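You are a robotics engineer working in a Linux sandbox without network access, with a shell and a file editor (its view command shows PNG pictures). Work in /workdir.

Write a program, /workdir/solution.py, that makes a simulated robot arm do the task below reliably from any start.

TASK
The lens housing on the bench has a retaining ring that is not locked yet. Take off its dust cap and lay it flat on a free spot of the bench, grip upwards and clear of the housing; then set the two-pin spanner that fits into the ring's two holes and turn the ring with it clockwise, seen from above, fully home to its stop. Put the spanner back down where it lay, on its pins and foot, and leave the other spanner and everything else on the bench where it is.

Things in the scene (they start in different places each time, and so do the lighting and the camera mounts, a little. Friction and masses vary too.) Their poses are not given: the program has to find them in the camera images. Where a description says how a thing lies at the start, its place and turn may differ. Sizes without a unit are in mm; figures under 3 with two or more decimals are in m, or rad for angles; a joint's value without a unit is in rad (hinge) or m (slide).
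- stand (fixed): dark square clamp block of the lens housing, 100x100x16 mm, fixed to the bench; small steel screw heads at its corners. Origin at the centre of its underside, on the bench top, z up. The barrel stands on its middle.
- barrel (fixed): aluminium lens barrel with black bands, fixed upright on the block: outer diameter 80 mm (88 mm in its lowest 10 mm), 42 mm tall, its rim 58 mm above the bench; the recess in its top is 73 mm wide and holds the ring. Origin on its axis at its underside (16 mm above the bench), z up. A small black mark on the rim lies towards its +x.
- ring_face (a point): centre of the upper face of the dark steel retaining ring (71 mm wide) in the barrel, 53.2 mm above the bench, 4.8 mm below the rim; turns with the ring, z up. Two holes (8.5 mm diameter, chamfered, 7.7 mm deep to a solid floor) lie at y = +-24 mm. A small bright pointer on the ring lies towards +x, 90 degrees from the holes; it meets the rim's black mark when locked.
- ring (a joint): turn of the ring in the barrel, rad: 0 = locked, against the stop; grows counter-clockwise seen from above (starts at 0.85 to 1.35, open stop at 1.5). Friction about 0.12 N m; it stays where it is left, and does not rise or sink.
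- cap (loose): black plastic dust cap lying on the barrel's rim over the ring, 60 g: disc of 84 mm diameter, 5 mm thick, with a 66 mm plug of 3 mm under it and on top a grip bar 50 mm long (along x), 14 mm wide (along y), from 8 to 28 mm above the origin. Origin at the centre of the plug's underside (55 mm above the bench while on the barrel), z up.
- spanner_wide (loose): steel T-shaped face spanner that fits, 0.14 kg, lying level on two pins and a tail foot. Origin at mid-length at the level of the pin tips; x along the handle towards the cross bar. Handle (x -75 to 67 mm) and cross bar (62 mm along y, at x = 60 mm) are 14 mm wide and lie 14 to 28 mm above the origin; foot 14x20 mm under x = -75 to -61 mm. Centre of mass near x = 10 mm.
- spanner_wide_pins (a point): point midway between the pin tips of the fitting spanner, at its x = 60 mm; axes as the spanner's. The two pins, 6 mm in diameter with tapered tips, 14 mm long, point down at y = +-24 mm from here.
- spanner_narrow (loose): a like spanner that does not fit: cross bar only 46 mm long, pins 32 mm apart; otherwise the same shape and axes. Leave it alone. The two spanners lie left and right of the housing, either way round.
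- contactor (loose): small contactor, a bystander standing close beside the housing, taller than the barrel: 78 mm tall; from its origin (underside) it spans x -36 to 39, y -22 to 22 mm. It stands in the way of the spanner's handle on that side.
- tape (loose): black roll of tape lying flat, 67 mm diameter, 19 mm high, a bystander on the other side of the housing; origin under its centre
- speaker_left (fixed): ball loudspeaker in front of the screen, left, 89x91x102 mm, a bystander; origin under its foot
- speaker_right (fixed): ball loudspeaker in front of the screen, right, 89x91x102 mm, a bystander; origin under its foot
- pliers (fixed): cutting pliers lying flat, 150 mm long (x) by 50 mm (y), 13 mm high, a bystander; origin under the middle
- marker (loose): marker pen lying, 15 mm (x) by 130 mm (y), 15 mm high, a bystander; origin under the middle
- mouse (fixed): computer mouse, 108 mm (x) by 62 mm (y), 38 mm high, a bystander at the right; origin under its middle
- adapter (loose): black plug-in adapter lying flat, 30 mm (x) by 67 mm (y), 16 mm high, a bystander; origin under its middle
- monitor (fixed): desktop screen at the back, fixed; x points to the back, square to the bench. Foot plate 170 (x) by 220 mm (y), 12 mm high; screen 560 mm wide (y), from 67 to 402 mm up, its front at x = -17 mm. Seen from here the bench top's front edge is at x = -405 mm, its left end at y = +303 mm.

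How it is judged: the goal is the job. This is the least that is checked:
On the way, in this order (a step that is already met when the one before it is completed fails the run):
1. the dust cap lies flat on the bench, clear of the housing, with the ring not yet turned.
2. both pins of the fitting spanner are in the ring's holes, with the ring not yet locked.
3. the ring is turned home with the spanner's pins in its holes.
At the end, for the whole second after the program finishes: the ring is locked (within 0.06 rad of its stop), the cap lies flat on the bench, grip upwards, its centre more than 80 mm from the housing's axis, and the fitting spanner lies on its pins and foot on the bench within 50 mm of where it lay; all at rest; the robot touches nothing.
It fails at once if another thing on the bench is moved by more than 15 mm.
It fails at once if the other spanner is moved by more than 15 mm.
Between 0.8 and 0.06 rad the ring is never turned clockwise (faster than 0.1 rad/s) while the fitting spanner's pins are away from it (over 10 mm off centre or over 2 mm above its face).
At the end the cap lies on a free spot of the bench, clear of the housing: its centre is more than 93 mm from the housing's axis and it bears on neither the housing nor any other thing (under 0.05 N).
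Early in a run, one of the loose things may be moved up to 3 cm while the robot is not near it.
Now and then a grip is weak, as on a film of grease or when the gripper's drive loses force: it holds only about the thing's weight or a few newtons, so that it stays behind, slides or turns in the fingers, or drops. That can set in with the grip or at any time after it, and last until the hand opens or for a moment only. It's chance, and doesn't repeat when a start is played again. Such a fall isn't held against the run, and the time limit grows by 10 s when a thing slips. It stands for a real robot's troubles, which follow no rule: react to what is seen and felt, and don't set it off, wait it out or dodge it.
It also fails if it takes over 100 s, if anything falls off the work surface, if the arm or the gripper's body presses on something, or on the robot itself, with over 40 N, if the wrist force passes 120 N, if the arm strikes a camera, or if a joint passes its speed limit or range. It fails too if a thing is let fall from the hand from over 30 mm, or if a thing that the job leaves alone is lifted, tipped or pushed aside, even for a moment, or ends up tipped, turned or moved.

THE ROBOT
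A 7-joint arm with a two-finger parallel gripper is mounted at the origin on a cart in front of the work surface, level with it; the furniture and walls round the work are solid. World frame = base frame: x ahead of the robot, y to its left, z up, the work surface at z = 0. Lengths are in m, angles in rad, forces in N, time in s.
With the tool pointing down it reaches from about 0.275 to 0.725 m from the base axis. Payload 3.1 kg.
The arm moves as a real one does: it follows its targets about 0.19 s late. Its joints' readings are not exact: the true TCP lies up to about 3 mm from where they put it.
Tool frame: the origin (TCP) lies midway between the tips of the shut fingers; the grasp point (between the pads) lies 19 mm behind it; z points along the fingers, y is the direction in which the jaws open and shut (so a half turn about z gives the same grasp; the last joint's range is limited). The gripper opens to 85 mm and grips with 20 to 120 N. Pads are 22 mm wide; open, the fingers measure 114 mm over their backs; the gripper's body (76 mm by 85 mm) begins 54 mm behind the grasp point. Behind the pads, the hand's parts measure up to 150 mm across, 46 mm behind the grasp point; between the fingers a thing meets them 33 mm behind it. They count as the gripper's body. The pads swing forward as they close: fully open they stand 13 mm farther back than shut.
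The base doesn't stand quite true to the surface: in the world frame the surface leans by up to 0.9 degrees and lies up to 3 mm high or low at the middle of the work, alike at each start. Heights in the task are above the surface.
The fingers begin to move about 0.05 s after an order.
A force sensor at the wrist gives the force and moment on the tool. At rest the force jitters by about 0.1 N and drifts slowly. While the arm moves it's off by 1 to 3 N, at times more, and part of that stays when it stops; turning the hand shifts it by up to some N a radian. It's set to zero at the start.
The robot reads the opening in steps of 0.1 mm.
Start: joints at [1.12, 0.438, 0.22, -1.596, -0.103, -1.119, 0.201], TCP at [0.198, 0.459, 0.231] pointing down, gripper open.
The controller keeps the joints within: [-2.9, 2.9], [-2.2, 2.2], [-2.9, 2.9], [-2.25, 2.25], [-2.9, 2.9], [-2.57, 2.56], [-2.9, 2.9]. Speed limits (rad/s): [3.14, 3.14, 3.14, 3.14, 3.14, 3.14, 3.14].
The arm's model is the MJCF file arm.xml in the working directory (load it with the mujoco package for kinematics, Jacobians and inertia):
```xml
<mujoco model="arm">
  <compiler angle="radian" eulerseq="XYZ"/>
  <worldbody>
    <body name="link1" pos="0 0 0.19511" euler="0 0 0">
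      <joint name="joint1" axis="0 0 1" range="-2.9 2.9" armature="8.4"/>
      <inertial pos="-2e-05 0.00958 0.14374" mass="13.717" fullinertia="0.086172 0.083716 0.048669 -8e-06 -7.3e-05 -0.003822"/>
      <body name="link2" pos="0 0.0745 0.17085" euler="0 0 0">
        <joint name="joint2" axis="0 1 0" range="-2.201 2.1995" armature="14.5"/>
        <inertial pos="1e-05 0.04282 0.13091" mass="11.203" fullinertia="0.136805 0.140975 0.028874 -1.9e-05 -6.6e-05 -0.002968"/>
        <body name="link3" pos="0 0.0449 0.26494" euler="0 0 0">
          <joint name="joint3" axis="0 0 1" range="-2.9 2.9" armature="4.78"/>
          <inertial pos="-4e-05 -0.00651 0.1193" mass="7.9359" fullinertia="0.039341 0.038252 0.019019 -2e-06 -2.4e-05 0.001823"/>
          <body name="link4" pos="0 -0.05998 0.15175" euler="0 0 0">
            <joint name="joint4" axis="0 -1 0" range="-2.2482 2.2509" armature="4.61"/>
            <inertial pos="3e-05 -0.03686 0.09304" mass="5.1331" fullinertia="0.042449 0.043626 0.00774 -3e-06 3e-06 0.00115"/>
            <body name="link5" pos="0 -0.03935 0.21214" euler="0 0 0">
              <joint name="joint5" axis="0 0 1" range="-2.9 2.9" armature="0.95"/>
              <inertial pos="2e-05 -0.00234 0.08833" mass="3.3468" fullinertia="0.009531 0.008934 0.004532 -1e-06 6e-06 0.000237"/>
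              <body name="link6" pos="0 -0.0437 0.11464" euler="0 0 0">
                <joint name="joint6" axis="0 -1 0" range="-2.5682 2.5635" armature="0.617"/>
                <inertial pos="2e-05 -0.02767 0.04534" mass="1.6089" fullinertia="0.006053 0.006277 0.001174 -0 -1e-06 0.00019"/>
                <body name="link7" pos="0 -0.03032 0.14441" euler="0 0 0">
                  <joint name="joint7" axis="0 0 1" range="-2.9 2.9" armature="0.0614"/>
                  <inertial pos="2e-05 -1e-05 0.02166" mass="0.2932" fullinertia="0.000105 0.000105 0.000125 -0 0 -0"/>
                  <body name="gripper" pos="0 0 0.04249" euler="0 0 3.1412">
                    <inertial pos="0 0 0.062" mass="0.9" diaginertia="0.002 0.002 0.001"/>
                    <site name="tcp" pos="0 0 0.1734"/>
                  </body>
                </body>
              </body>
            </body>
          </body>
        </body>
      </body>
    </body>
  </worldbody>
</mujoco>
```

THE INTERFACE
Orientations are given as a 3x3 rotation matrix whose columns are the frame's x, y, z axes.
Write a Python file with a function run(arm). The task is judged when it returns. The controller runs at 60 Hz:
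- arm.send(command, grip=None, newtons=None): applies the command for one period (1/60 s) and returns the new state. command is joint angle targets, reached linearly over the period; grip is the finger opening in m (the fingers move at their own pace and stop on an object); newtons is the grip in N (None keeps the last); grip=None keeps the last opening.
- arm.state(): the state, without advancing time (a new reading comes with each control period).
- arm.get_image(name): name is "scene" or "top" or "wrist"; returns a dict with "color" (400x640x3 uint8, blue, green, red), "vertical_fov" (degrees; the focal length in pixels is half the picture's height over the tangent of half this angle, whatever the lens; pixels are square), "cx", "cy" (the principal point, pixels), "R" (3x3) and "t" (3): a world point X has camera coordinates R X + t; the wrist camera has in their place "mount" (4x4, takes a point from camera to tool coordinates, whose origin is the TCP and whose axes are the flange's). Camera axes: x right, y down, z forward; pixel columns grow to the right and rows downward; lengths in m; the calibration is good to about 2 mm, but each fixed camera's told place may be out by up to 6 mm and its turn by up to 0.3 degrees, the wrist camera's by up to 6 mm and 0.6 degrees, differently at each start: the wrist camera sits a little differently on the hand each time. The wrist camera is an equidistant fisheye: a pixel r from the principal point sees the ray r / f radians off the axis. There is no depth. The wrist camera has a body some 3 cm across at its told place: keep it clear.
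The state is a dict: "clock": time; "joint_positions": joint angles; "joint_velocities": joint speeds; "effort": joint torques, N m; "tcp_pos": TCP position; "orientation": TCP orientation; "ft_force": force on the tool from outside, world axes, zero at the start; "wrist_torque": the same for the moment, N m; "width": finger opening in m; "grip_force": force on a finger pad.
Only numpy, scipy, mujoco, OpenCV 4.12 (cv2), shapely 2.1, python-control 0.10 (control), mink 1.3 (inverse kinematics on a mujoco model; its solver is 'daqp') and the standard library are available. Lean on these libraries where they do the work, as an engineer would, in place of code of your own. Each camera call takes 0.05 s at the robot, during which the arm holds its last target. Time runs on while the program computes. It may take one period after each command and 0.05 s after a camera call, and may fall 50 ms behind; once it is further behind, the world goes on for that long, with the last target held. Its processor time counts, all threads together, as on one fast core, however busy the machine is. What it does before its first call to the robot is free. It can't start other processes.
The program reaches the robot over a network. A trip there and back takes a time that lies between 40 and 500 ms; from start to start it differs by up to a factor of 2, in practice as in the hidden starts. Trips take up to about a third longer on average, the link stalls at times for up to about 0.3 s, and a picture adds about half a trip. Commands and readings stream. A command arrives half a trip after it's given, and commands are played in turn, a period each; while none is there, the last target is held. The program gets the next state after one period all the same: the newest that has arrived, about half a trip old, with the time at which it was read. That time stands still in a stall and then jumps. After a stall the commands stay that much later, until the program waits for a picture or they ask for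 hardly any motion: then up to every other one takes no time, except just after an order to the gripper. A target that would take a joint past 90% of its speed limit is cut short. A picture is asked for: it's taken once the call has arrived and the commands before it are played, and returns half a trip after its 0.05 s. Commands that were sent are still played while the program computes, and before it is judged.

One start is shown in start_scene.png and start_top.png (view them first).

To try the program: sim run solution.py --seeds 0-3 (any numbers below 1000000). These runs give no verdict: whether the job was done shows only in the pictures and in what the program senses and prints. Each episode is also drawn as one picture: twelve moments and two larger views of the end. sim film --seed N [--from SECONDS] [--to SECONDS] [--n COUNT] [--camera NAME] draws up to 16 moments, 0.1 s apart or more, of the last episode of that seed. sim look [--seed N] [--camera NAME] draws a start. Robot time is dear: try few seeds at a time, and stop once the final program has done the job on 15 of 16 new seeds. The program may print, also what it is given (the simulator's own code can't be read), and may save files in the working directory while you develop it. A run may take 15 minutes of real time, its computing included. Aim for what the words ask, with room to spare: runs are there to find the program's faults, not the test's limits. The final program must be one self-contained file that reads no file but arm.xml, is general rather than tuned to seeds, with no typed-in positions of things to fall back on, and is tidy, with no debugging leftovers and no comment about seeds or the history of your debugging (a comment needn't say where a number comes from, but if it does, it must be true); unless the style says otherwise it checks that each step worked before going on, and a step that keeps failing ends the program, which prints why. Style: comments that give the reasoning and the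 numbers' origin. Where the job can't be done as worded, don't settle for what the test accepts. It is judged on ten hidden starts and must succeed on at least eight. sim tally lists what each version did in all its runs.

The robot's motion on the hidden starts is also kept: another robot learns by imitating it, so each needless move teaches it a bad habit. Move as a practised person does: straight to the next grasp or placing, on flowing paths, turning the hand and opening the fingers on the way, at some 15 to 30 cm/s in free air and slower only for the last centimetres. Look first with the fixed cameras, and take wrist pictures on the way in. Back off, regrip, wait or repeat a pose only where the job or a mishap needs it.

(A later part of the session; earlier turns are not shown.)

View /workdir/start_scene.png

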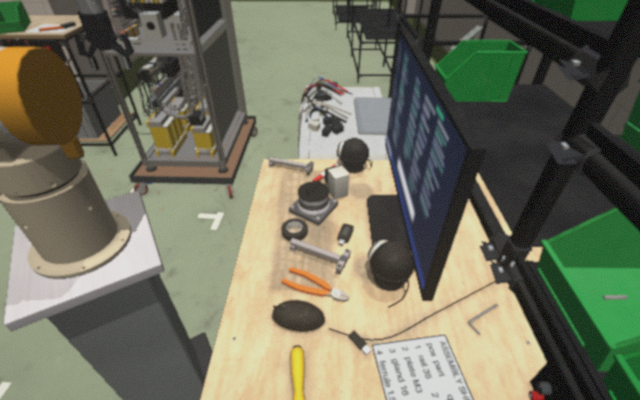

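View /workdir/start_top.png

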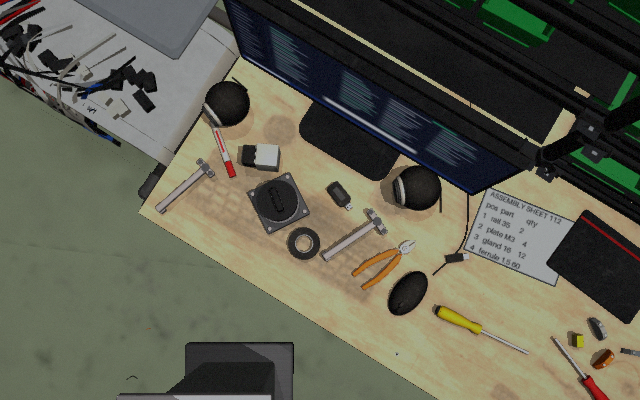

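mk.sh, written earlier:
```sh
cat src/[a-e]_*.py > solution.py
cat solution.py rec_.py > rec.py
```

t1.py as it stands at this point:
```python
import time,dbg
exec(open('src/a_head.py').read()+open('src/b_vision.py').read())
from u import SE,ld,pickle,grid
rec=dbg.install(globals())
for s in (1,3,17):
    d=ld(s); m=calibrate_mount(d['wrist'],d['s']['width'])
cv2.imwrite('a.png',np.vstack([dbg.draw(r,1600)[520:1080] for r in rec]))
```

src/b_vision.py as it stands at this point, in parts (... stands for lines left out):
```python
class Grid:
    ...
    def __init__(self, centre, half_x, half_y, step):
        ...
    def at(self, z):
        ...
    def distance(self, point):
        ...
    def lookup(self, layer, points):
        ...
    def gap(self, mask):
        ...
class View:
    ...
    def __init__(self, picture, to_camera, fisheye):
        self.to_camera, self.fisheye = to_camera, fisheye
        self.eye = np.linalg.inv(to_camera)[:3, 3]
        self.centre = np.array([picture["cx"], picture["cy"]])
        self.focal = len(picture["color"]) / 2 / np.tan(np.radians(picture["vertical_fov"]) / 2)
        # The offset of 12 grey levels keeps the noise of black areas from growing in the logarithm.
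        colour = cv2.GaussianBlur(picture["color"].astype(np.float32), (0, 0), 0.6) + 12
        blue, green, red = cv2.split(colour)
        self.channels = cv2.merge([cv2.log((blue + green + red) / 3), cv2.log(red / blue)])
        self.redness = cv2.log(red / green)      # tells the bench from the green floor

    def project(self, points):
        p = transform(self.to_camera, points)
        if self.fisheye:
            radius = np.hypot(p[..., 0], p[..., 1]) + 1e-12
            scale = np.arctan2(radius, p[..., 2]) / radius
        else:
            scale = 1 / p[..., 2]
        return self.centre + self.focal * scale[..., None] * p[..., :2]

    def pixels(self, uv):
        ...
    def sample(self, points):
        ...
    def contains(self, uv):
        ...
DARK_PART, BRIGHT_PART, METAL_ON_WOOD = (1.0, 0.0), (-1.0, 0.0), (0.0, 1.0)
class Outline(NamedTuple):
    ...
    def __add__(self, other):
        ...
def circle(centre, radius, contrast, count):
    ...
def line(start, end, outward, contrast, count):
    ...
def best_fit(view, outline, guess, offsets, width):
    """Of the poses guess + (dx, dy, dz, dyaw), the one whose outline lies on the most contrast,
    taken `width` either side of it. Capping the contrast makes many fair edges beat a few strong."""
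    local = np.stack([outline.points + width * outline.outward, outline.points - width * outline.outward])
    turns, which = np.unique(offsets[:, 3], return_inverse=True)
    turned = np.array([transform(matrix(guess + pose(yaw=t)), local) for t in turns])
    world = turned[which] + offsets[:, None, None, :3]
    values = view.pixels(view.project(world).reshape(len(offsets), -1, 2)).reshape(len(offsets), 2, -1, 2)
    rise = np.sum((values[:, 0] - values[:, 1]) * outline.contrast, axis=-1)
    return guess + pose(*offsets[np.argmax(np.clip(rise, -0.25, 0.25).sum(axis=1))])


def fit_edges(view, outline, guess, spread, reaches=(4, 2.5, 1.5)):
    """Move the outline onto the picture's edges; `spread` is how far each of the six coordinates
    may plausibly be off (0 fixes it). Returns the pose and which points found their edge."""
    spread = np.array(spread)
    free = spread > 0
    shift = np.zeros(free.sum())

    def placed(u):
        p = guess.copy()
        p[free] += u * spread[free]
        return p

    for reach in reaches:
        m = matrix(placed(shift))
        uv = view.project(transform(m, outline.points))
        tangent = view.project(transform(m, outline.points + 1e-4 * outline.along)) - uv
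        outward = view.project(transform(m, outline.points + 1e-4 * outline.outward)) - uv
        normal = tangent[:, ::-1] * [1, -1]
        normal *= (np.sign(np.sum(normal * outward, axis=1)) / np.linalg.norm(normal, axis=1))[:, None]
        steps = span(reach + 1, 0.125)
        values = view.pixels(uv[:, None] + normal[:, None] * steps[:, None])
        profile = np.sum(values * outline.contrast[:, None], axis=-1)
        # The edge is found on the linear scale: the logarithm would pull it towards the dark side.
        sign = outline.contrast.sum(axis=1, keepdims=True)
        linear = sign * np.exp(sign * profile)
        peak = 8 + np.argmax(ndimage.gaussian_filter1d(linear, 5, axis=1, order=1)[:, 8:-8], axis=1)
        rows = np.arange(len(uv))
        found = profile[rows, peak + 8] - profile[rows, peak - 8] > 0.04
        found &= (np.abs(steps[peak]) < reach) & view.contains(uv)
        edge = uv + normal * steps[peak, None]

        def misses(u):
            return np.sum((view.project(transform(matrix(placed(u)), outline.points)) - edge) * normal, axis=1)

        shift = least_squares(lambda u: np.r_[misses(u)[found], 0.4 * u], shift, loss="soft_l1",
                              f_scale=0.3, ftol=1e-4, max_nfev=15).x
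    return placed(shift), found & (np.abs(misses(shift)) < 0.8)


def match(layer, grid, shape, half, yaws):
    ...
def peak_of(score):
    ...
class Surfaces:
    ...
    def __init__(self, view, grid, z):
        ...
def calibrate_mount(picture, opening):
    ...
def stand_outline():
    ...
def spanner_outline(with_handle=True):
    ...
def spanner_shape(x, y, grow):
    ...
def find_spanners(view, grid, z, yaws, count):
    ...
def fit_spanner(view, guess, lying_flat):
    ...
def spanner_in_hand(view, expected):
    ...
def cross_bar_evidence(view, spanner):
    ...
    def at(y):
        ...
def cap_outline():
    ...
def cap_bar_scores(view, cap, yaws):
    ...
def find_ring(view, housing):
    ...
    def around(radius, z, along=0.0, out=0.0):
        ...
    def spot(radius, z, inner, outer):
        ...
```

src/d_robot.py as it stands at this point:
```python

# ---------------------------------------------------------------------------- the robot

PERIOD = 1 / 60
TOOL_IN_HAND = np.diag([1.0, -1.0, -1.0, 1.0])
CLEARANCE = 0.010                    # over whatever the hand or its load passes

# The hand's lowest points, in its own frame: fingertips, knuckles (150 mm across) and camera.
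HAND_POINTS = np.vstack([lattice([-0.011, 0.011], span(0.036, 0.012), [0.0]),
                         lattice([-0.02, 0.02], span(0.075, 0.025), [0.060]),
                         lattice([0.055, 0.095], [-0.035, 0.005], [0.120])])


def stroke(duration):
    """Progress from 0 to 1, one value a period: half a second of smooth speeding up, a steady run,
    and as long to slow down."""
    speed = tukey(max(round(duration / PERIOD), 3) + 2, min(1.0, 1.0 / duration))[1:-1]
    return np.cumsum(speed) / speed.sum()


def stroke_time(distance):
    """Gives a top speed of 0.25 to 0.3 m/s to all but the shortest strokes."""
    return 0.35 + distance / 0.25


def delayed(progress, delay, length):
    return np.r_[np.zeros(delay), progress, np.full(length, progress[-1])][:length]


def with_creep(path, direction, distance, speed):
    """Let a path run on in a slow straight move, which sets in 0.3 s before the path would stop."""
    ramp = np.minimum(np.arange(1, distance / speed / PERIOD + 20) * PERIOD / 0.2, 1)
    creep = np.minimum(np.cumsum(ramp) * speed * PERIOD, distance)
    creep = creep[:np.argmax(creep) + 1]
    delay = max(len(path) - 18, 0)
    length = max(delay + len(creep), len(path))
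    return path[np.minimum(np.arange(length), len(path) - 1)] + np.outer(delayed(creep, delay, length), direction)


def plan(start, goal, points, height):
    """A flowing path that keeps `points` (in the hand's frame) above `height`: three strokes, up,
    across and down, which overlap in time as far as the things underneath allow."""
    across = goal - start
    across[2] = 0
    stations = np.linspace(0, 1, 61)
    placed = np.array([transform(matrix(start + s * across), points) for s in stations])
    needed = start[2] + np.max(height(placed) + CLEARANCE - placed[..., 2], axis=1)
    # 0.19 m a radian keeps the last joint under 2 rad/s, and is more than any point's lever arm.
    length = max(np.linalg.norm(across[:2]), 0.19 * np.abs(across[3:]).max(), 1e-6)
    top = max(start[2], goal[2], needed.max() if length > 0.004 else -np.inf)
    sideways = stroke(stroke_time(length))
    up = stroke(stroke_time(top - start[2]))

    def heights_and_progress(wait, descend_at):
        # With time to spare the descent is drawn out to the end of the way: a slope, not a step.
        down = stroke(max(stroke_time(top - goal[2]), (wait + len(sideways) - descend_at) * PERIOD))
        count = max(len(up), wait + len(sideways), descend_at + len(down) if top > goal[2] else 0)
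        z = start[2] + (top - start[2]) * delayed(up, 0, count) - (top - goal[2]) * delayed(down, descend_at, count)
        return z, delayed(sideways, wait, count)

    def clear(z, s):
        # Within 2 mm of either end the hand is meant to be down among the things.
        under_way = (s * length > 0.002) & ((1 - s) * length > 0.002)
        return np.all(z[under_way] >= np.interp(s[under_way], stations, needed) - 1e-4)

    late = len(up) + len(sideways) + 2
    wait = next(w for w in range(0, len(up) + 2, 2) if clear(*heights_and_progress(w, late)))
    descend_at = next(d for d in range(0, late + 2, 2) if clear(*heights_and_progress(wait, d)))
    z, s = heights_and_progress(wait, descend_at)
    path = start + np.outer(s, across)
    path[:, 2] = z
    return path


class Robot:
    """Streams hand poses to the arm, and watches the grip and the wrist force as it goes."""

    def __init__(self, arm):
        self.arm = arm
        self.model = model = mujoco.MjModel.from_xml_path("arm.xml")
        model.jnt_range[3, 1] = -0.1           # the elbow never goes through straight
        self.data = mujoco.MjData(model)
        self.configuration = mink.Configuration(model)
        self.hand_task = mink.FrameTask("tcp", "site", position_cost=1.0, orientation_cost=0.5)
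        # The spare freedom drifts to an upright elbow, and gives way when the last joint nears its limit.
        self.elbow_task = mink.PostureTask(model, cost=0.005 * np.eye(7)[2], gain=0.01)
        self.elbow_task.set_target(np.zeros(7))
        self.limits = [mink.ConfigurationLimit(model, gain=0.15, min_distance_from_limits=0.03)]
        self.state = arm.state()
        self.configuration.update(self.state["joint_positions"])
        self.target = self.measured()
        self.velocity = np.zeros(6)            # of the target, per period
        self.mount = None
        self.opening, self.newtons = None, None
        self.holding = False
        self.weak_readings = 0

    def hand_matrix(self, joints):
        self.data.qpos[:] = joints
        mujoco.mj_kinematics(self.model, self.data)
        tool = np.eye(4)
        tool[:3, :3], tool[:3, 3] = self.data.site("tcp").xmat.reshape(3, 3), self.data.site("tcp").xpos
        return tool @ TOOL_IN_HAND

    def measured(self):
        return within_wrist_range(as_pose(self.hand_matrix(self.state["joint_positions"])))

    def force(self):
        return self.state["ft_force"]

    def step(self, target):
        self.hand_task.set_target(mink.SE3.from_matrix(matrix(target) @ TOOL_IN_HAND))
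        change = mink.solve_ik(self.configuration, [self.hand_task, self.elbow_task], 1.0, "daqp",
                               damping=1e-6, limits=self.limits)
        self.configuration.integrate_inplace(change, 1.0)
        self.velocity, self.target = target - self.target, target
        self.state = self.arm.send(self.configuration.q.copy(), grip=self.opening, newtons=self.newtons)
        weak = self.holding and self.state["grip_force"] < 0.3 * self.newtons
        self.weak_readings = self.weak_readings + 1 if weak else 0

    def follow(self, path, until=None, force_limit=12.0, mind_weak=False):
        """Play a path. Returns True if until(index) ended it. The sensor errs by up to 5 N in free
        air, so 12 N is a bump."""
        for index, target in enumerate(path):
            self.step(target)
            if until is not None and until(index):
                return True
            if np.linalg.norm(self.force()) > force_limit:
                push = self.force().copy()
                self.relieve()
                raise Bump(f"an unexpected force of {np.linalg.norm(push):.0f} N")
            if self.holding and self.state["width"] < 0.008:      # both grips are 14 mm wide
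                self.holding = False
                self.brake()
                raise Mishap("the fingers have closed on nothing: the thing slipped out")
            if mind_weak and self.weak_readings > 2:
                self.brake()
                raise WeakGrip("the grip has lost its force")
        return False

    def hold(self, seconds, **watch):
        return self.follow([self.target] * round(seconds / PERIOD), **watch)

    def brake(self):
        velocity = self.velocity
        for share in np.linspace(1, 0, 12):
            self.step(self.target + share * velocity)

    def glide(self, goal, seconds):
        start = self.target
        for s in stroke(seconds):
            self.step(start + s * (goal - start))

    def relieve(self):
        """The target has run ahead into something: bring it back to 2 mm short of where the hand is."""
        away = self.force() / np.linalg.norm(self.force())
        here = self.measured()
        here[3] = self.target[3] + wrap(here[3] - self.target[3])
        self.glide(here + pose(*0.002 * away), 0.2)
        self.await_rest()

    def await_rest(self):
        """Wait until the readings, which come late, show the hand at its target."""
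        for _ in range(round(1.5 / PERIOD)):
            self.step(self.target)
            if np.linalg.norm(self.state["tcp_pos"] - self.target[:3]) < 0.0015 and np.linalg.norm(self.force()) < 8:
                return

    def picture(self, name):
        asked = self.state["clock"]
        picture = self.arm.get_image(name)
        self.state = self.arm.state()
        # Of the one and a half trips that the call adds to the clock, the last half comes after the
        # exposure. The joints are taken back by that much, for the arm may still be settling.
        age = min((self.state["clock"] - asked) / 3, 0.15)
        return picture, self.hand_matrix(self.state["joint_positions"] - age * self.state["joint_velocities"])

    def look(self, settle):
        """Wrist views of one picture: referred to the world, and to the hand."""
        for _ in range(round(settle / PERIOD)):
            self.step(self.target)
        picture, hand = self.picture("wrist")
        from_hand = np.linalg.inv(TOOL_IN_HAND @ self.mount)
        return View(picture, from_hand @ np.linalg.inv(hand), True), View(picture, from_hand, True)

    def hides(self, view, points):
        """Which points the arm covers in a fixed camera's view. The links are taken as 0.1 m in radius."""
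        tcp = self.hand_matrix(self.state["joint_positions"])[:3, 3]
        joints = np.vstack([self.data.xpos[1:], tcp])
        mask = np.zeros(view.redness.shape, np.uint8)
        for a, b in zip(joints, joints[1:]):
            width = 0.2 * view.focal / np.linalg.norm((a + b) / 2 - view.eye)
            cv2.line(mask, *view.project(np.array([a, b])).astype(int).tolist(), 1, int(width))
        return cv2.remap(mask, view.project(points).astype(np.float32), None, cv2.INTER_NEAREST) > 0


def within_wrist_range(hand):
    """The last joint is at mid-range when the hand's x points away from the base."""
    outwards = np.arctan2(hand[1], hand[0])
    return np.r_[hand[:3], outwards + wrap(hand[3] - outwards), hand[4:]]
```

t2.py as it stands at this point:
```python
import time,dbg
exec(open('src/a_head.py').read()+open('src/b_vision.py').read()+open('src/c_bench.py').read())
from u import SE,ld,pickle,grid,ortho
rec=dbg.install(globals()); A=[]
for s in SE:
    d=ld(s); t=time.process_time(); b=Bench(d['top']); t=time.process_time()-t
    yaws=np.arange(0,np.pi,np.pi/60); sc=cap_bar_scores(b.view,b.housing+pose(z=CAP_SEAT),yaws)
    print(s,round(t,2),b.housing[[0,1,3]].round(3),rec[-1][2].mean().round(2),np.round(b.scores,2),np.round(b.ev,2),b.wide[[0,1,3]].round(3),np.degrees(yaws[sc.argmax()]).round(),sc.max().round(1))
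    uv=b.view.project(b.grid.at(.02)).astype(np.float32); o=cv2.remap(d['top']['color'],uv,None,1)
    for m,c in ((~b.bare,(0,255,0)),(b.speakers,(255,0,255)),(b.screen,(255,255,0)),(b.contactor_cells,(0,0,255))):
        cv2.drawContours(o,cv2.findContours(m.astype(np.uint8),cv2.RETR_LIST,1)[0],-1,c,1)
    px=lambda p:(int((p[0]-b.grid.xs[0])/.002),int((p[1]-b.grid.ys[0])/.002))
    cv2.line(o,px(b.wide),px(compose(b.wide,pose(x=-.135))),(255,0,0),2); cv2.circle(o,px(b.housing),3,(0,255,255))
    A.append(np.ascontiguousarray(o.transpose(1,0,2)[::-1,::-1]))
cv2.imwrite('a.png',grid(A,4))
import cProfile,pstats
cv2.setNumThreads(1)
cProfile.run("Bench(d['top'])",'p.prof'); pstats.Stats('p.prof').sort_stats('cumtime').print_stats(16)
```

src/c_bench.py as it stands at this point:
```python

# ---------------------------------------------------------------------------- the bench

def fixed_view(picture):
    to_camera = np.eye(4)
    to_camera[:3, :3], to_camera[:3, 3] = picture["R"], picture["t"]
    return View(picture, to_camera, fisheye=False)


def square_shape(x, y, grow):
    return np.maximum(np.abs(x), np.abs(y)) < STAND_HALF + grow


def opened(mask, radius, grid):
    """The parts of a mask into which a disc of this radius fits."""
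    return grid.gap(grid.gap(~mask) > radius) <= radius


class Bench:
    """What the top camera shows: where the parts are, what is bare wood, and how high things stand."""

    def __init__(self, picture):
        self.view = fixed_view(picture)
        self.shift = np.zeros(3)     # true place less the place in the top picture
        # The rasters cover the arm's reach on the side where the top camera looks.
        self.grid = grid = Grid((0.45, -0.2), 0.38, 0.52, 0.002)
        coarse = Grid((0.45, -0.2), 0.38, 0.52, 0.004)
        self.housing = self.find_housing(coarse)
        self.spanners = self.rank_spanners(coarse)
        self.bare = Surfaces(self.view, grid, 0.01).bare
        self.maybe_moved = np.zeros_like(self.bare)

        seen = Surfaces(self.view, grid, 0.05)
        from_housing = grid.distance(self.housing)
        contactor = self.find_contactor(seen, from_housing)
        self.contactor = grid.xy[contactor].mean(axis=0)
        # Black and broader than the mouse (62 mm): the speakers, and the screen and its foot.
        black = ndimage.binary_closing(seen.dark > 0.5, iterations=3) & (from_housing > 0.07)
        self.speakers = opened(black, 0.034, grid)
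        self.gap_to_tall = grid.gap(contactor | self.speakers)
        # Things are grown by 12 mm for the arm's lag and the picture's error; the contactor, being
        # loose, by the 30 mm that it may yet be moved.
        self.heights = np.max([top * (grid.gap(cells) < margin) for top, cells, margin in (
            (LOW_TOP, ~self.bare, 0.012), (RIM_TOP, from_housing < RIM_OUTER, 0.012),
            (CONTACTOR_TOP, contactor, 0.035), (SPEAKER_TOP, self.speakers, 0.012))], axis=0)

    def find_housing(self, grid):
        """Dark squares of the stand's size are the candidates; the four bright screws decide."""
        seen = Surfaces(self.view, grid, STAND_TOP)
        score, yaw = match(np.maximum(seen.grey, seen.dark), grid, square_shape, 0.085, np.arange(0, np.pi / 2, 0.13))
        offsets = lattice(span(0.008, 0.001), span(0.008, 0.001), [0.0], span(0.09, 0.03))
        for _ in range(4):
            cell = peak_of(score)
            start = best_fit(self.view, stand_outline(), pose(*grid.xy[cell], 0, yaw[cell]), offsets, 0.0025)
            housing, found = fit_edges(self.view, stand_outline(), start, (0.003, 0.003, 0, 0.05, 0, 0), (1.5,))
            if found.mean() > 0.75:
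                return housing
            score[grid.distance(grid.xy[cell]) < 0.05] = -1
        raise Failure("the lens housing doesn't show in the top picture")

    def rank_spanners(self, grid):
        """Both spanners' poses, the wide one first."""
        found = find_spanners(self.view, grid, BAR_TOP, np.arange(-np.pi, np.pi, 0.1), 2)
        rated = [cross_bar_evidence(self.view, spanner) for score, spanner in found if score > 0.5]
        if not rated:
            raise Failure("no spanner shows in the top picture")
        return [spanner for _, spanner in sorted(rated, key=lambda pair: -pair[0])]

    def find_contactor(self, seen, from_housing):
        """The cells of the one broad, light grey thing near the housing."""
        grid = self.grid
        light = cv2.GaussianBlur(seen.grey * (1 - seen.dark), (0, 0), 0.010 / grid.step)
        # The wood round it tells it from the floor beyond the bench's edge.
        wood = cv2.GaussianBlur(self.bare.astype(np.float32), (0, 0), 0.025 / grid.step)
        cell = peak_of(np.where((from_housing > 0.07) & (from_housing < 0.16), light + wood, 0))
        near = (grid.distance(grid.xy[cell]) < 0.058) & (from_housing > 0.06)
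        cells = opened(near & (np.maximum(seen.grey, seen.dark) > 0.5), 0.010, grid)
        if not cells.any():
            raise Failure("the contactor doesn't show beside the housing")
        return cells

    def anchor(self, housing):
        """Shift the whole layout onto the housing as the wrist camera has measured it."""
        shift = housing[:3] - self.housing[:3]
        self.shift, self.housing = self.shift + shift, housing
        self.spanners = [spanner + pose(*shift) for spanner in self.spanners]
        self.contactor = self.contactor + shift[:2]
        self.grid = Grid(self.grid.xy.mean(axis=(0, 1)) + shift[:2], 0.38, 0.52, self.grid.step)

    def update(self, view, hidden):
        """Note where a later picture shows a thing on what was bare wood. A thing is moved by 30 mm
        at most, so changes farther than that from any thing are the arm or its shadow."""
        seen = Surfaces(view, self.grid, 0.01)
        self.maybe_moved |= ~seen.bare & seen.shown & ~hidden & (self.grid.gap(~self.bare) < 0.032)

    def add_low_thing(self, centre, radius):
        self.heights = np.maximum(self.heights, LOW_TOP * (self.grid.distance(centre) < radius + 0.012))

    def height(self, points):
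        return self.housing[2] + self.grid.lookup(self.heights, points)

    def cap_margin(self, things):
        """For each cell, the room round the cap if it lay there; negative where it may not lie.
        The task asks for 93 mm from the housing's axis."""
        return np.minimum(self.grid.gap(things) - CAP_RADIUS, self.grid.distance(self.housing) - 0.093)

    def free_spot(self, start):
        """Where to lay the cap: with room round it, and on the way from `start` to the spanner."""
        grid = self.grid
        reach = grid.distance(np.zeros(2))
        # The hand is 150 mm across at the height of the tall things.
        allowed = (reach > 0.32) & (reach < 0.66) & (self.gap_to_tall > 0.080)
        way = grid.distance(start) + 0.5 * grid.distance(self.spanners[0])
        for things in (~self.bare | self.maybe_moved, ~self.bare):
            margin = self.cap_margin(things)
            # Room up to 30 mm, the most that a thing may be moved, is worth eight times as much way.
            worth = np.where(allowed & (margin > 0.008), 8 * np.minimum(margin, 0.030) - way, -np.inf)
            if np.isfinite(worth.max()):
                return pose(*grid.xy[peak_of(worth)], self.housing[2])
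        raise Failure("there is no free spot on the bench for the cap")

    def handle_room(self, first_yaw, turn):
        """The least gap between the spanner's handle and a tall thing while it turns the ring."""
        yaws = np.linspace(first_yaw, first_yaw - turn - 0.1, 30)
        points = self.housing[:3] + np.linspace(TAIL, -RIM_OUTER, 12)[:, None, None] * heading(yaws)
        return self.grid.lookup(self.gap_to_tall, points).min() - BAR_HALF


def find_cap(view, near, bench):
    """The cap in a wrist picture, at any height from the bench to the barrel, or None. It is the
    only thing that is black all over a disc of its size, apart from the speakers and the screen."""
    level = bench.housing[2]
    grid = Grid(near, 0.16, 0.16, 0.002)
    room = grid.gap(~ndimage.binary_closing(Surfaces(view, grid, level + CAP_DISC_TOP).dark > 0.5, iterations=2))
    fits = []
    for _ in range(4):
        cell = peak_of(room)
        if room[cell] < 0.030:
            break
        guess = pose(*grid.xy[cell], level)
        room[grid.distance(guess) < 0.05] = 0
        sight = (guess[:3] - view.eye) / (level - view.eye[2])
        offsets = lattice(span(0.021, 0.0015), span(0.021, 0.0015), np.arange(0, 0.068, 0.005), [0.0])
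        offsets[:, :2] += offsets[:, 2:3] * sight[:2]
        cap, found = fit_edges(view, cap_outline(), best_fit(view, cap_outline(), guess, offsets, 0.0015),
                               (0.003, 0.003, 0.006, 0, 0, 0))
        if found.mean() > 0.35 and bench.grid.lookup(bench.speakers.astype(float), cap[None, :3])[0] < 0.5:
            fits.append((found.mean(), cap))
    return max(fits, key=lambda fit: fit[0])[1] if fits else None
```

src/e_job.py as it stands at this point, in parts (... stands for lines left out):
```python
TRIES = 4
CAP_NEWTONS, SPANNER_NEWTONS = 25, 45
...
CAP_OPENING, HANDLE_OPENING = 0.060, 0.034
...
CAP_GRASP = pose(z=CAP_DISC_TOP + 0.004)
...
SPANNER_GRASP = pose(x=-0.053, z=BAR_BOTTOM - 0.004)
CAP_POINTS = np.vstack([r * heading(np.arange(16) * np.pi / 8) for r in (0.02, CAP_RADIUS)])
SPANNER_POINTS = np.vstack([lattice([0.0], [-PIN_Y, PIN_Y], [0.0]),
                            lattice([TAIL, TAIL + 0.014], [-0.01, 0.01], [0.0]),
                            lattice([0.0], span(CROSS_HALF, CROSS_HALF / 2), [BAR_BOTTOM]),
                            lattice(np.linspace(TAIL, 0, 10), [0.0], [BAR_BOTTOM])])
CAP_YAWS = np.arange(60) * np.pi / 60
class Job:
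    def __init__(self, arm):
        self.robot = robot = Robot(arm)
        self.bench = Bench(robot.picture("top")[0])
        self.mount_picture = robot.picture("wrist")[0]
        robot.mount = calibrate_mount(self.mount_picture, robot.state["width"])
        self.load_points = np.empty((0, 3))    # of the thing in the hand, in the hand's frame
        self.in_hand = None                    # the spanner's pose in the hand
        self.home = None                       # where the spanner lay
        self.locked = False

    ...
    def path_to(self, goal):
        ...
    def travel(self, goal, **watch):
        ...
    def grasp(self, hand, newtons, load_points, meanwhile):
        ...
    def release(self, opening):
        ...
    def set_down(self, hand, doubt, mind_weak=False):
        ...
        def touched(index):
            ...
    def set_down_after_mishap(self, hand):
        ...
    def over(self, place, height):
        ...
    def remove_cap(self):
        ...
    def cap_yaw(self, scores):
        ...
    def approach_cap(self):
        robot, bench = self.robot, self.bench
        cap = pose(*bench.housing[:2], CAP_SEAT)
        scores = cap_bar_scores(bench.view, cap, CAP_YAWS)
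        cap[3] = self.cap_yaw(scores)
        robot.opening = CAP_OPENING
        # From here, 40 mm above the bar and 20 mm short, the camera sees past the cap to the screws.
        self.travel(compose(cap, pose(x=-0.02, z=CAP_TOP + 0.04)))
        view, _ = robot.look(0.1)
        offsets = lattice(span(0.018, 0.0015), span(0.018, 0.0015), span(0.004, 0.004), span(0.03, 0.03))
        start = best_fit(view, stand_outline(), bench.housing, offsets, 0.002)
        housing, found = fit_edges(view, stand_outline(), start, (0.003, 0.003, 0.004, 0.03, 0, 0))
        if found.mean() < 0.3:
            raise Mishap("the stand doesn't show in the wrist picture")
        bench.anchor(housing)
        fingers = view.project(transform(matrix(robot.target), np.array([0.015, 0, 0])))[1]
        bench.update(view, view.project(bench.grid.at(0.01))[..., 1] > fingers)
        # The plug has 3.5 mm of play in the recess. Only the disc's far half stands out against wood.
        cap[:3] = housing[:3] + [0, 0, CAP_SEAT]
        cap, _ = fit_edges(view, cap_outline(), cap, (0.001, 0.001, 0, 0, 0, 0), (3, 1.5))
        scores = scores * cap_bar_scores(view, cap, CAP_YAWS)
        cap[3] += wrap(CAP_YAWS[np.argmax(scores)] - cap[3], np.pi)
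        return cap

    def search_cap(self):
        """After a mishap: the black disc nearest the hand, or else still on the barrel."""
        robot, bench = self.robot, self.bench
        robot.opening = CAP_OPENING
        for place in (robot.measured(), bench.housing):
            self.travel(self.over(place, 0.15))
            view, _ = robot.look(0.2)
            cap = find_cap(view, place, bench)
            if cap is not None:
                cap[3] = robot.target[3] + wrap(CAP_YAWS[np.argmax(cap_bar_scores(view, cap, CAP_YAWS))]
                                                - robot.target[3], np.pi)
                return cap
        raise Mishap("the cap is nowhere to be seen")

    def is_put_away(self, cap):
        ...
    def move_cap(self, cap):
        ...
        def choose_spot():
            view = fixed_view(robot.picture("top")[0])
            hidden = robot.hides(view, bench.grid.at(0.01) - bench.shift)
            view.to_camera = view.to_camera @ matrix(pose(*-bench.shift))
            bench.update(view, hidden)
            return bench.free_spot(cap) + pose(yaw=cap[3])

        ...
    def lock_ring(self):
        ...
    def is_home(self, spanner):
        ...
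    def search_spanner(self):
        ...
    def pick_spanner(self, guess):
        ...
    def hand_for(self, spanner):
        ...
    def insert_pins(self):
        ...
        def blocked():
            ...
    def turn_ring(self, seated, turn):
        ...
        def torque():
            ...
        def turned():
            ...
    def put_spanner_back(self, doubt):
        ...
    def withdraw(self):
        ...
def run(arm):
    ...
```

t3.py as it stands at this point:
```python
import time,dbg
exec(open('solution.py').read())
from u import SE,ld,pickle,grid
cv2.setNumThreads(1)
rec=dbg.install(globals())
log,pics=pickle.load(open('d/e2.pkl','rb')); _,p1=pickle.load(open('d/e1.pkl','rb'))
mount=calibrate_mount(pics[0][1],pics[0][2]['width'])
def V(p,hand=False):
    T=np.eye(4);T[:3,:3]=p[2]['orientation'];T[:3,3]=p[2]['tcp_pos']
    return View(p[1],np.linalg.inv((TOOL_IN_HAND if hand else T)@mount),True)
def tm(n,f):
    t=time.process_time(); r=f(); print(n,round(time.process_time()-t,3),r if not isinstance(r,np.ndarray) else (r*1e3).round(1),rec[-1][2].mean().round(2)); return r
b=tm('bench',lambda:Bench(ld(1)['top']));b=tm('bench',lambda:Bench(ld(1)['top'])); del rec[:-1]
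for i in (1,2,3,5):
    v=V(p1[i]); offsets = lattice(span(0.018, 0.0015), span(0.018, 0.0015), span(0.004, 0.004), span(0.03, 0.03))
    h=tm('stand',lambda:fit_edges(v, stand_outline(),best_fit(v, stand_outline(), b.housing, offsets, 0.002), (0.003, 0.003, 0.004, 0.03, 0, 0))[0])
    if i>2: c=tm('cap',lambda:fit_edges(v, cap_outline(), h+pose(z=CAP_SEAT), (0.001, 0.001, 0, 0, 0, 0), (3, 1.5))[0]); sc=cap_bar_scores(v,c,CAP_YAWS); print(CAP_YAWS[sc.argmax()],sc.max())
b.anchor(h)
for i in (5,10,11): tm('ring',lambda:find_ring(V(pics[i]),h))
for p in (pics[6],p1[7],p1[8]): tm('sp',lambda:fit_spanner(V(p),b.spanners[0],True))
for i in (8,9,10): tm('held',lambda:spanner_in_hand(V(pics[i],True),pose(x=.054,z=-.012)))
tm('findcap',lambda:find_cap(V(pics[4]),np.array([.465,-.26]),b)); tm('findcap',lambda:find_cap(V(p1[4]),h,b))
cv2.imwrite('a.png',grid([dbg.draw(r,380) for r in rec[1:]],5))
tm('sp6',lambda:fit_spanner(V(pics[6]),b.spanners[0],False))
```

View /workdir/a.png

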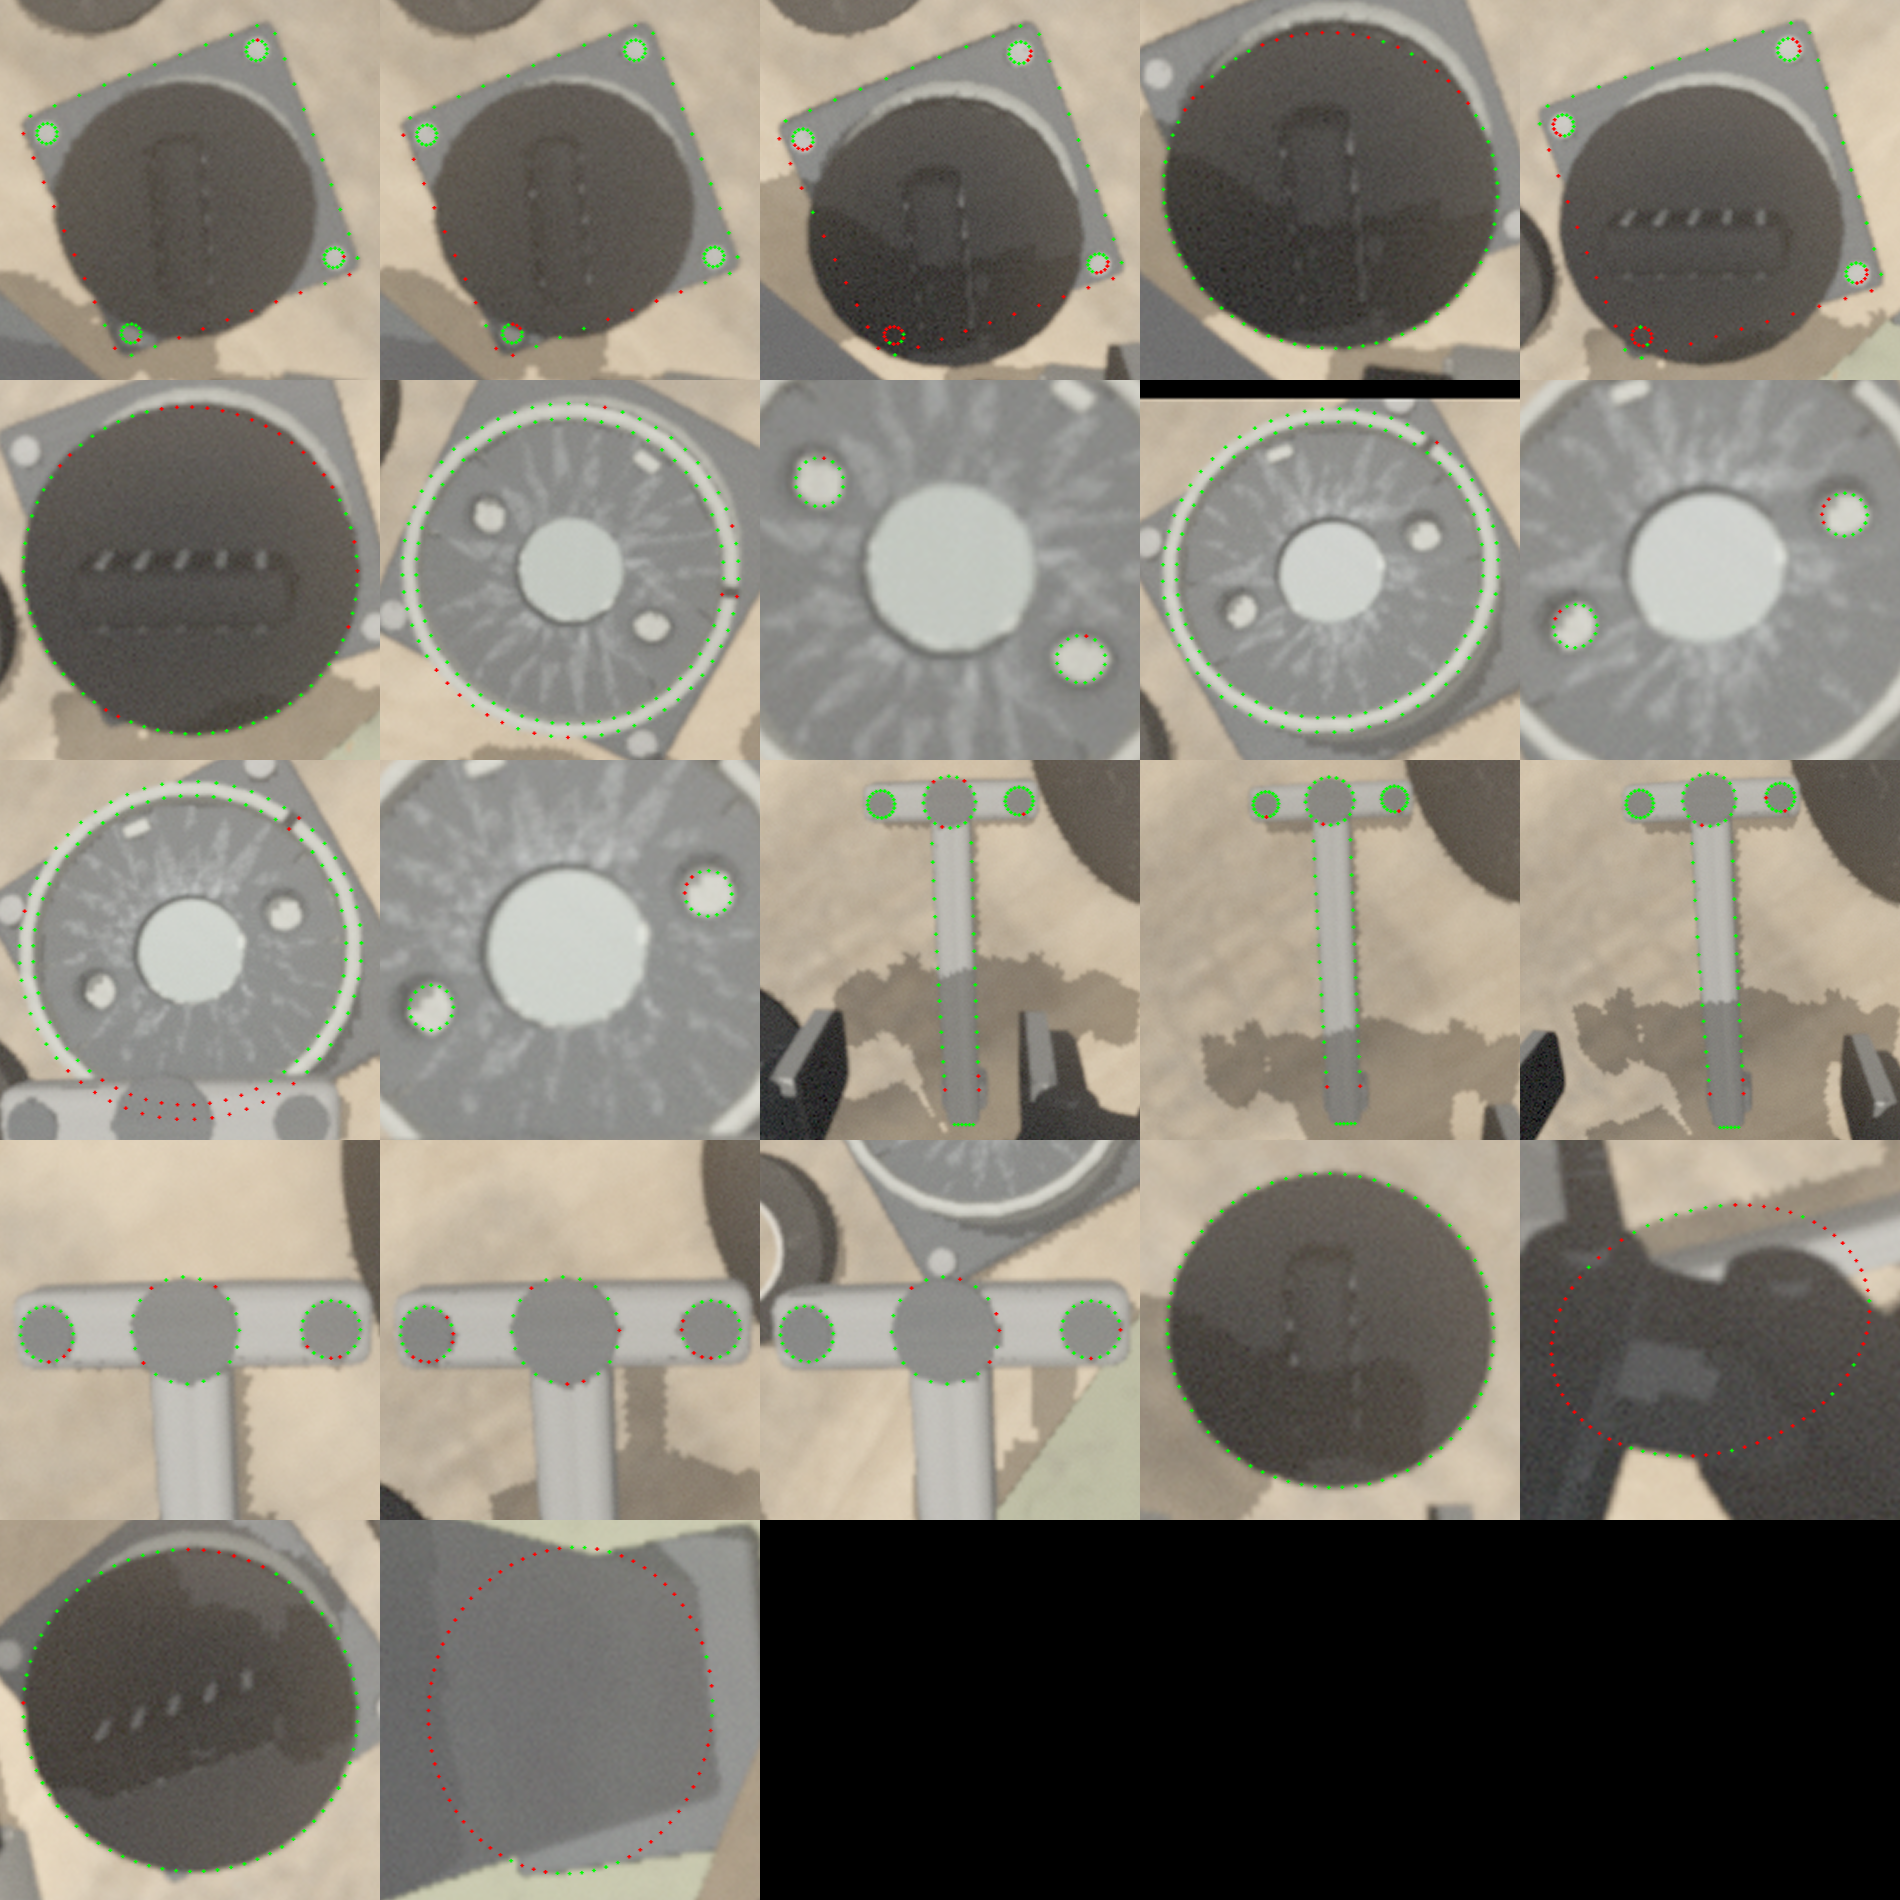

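```bash
cd /workdir; python - <<'E'
s=open('src/b_vision.py').read()
a=s.index("    turns, which ="); b=s.index("def fit_edges")
s=s[:a]+'''    turns, which = np.unique(offsets[:, 3], return_inverse=True)
    turned = np.array([transform(view.to_camera @ matrix(guess + pose(yaw=t)), local) for t in turns], np.float32)
    shifts = np.float32(offsets[:, :3] @ view.to_camera[:3, :3].T)
    contrast, scores = np.float32(outline.contrast), []
    for batch in np.array_split(np.arange(len(offsets)), len(offsets) // 64 + 1):   # small enough to stay in cache
        uv = view.to_pixels(turned[which[batch]] + shifts[batch, None, None])
        values = view.pixels(uv.reshape(len(batch), -1, 2)).reshape(uv.shape)
        rise = (values[:, 0] - values[:, 1]) * contrast
        scores.append(np.clip(rise[..., 0] + rise[..., 1], -0.25, 0.25).sum(axis=1))
    return guess + pose(*offsets[np.argmax(np.concatenate(scores))])


'''+s[b:]
s=s.replace('''        p = transform(self.to_camera, points)
        if self.fisheye:
            radius = np.hypot(p[..., 0], p[..., 1]) + 1e-12
            scale = np.arctan2(radius, p[..., 2]) / radius
        else:
            scale = 1 / p[..., 2]
        return self.centre + self.focal * scale[..., None] * p[..., :2]
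''','''        return self.to_pixels(transform(self.to_camera, points))

    def to_pixels(self, in_camera):
        x, y, z = np.moveaxis(in_camera, -1, 0)
        if self.fisheye:
            radius = np.sqrt(x * x + y * y) + 1e-9
            scale = self.focal * np.arctan2(radius, z) / radius
        else:
            scale = self.focal / z
        return np.stack([self.cx + scale * x, self.cy + scale * y], axis=-1)
''')
s=s.replace('''self.centre = np.array([picture["cx"], picture["cy"]])''','''self.cx, self.cy = float(picture["cx"]), float(picture["cy"])''')
s=s.replace('''self.focal = len(picture["color"]) / 2 / np.tan(np.radians(picture["vertical_fov"]) / 2)''','''self.focal = float(len(picture["color"]) / 2 / np.tan(np.radians(picture["vertical_fov"]) / 2))''')
open('src/b_vision.py','w').write(s)
s=open('src/d_robot.py').read()
s=s.replace('''        """Which points the arm covers in a fixed camera's view. The links are taken as 0.1 m in radius."""
        tcp = self.hand_matrix(self.state["joint_positions"])[:3, 3]
        joints = np.vstack([self.data.xpos[1:], tcp])
''','''        """Which points the robot covers in a picture just taken: for the wrist camera all below the
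        fingertips, for a fixed one the links, taken as 0.1 m in radius."""
        hand = self.hand_matrix(self.state["joint_positions"])
        if view.fisheye:
            return view.project(points)[..., 1] > view.project(transform(hand, np.array([0.015, 0, 0])))[1]
        joints = np.vstack([self.data.xpos[1:], hand[:3, 3]])
''')
open('src/d_robot.py','w').write(s)
s=open('src/c_bench.py').read()
s=s.replace("def update(self, view, hidden)","def update(self, view, hides)").replace("        self.maybe_moved |= ~seen.bare & seen.shown & ~hidden &","        visible = seen.shown & ~hides(view, self.grid.at(0.01))\n        self.maybe_moved |= visible & ~seen.bare &")
s=s.replace("def find_cap(view, near, bench)","def find_cap(view, hides, near, bench)")
s=s.replace("    room = grid.gap(~ndimage.binary_closing(Surfaces(view, grid, level + CAP_DISC_TOP).dark > 0.5, iterations=2))","    black = ndimage.binary_closing(Surfaces(view, grid, level + CAP_DISC_TOP).dark > 0.5, iterations=2)\n    room = grid.gap(~black | hides(view, grid.at(level + CAP_DISC_TOP)))")
s=s.replace("def fixed_view(picture):\n","def fixed_view(picture, shift=(0, 0, 0)):\n    \"\"\"`shift` moves the camera from its told place.\"\"\"\n").replace("return View(picture, to_camera, fisheye=False)","return View(picture, to_camera @ matrix(-pose(*shift)), fisheye=False)")
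open('src/c_bench.py','w').write(s)
s=open('src/e_job.py').read()
s=s.replace('''        fingers = view.project(transform(matrix(robot.target), np.array([0.015, 0, 0])))[1]
        bench.update(view, view.project(bench.grid.at(0.01))[..., 1] > fingers)
''','''        bench.update(view, robot.hides)
''')
s=s.replace('''            view = fixed_view(robot.picture("top")[0])
            hidden = robot.hides(view, bench.grid.at(0.01) - bench.shift)
            view.to_camera = view.to_camera @ matrix(pose(*-bench.shift))
            bench.update(view, hidden)
''','''            bench.update(fixed_view(robot.picture("top")[0], bench.shift), robot.hides)
''').replace("find_cap(view, place, bench)","find_cap(view, robot.hides, place, bench)")
s=s.replace('''        self.mount_picture = robot.picture("wrist")[0]
        robot.mount = calibrate_mount(self.mount_picture,''','''        robot.mount = calibrate_mount(robot.picture("wrist")[0],''')
s=s.replace('''        scores = scores * cap_bar_scores(view, cap, CAP_YAWS)
        cap[3] += wrap(CAP_YAWS[np.argmax(scores)] - cap[3], np.pi)
''','')
open('src/e_job.py','w').write(s)
E
sh mk.sh; sed -i 's/find_cap(V(pics\[4\]),/find_cap(V(pics[4]),lambda v,p:v.project(p)[...,1]>240,/; s/find_cap(V(p1\[4\]),/find_cap(V(p1[4]),lambda v,p:v.project(p)[...,1]>240,/' t3.py; cat >> t3.py <<'E'
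for SCREW_XY,SCREW_RADIUS,SCREW_TOP in [(a,r,z) for a in (.0415,.042) for r in (.0038,.004) for z in (.016,.017,.018)]:
    o=[]
    for p in (p1[2],p1[3],p1[4],p1[5],p1[6],pics[5]):
        q,f=fit_edges(V(p),stand_outline(),h,(0.003, 0.003, 0.004, 0.03, 0, 0)); o.append([q[2]*1e3,f.mean()])
    print(SCREW_XY,SCREW_RADIUS,SCREW_TOP,np.mean(o,0).round(2),np.std(o,0).round(2))
E
python t3.py
```

```text
bench 0.325 <__main__.Bench object at 0x7fe3b02717f0> 1.0
bench 0.247 <__main__.Bench object at 0x7fe3ca52bed0> 1.0
stand 0.052 [ 470.3 -131.4   -1.8  569.6    0.     0. ] 0.8
stand 0.052 [ 469.5 -129.5   -2.   573.9    0.     0. ] 0.82
stand 0.054 [ 4.698e+02 -1.300e+02 -5.000e-01  5.694e+02  0.000e+00  0.000e+00] 0.56
cap 0.008 [ 469.6 -129.3   54.5  569.4    0.     0. ] 0.76
0.2617993877991494 3.917808
stand 0.053 [ 469.7 -131.6   -1.9  572.7    0.     0. ] 0.55
cap 0.008 [ 469.3 -130.4   53.1  572.7    0.     0. ] 0.71
1.3089969389957472 3.1113765
ring 0.032 (array([ 4.70110346e-01, -1.30450428e-01, -9.07288095e-05,  5.16997132e+00,
        0.00000000e+00,  0.00000000e+00]), np.float64(1.068447573345165)) 0.94
ring 0.032 (array([ 4.70297281e-01, -1.32239488e-01, -7.73062257e-06,  5.16200595e+00,
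        0.00000000e+00,  0.00000000e+00]), np.float64(1.051755561395396)) 0.81
ring 0.032 (array([ 4.69733621e-01, -1.32894446e-01,  3.22587528e-04,  5.15635700e+00,
        0.00000000e+00,  0.00000000e+00]), np.float64(1.0461066116370006)) 0.91
sp 0.041 [  414.6  -416.1     4.  -1123.3     0.      0. ] 0.93
sp 0.04 [  415.   -415.4     3.2 -1121.8     0.      0. ] 0.95
sp 0.04 [  414.8  -415.6     3.8 -1121.9     0.      0. ] 0.94
held 0.021 [ 55.   -0.  -10.5   6.    0.    0. ] 0.85
held 0.023 [ 55.   -0.  -10.2   6.2   0.    0. ] 0.73
held 0.023 [ 55.2  -0.2 -10.2   4.4   0.    0. ] 0.88
findcap 0.089 [ 467.3 -260.1    2.     0.     0.     0. ] 1.0
findcap 0.155 [ 467.8 -128.1   55.8    0.     0.     0. ] 0.18
sp6 0.351 [  414.5  -415.9     3.2 -1122.8     6.     -3.5] 0.77
0.0415 0.0038 0.016 [-0.17  0.62] [0.64 0.09]
0.0415 0.0038 0.017 [-1.26  0.64] [0.69 0.1 ]
0.0415 0.0038 0.018 [-2.13  0.69] [0.67 0.1 ]
0.0415 0.004 0.016 [0.4  0.69] [0.65 0.04]
0.0415 0.004 0.017 [-0.94  0.7 ] [0.52 0.07]
0.0415 0.004 0.018 [-1.82  0.74] [0.46 0.08]
0.042 0.0038 0.016 [-2.29  0.65] [0.73 0.13]
0.042 0.0038 0.017 [-3.02  0.67] [0.73 0.14]
0.042 0.0038 0.018 [-3.63  0.71] [0.66 0.14]
0.042 0.004 0.016 [-2.2   0.72] [0.73 0.12]
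0.042 0.004 0.017 [-3.04  0.74] [0.63 0.13]
0.042 0.004 0.018 [-3.72  0.78] [0.67 0.11]
```

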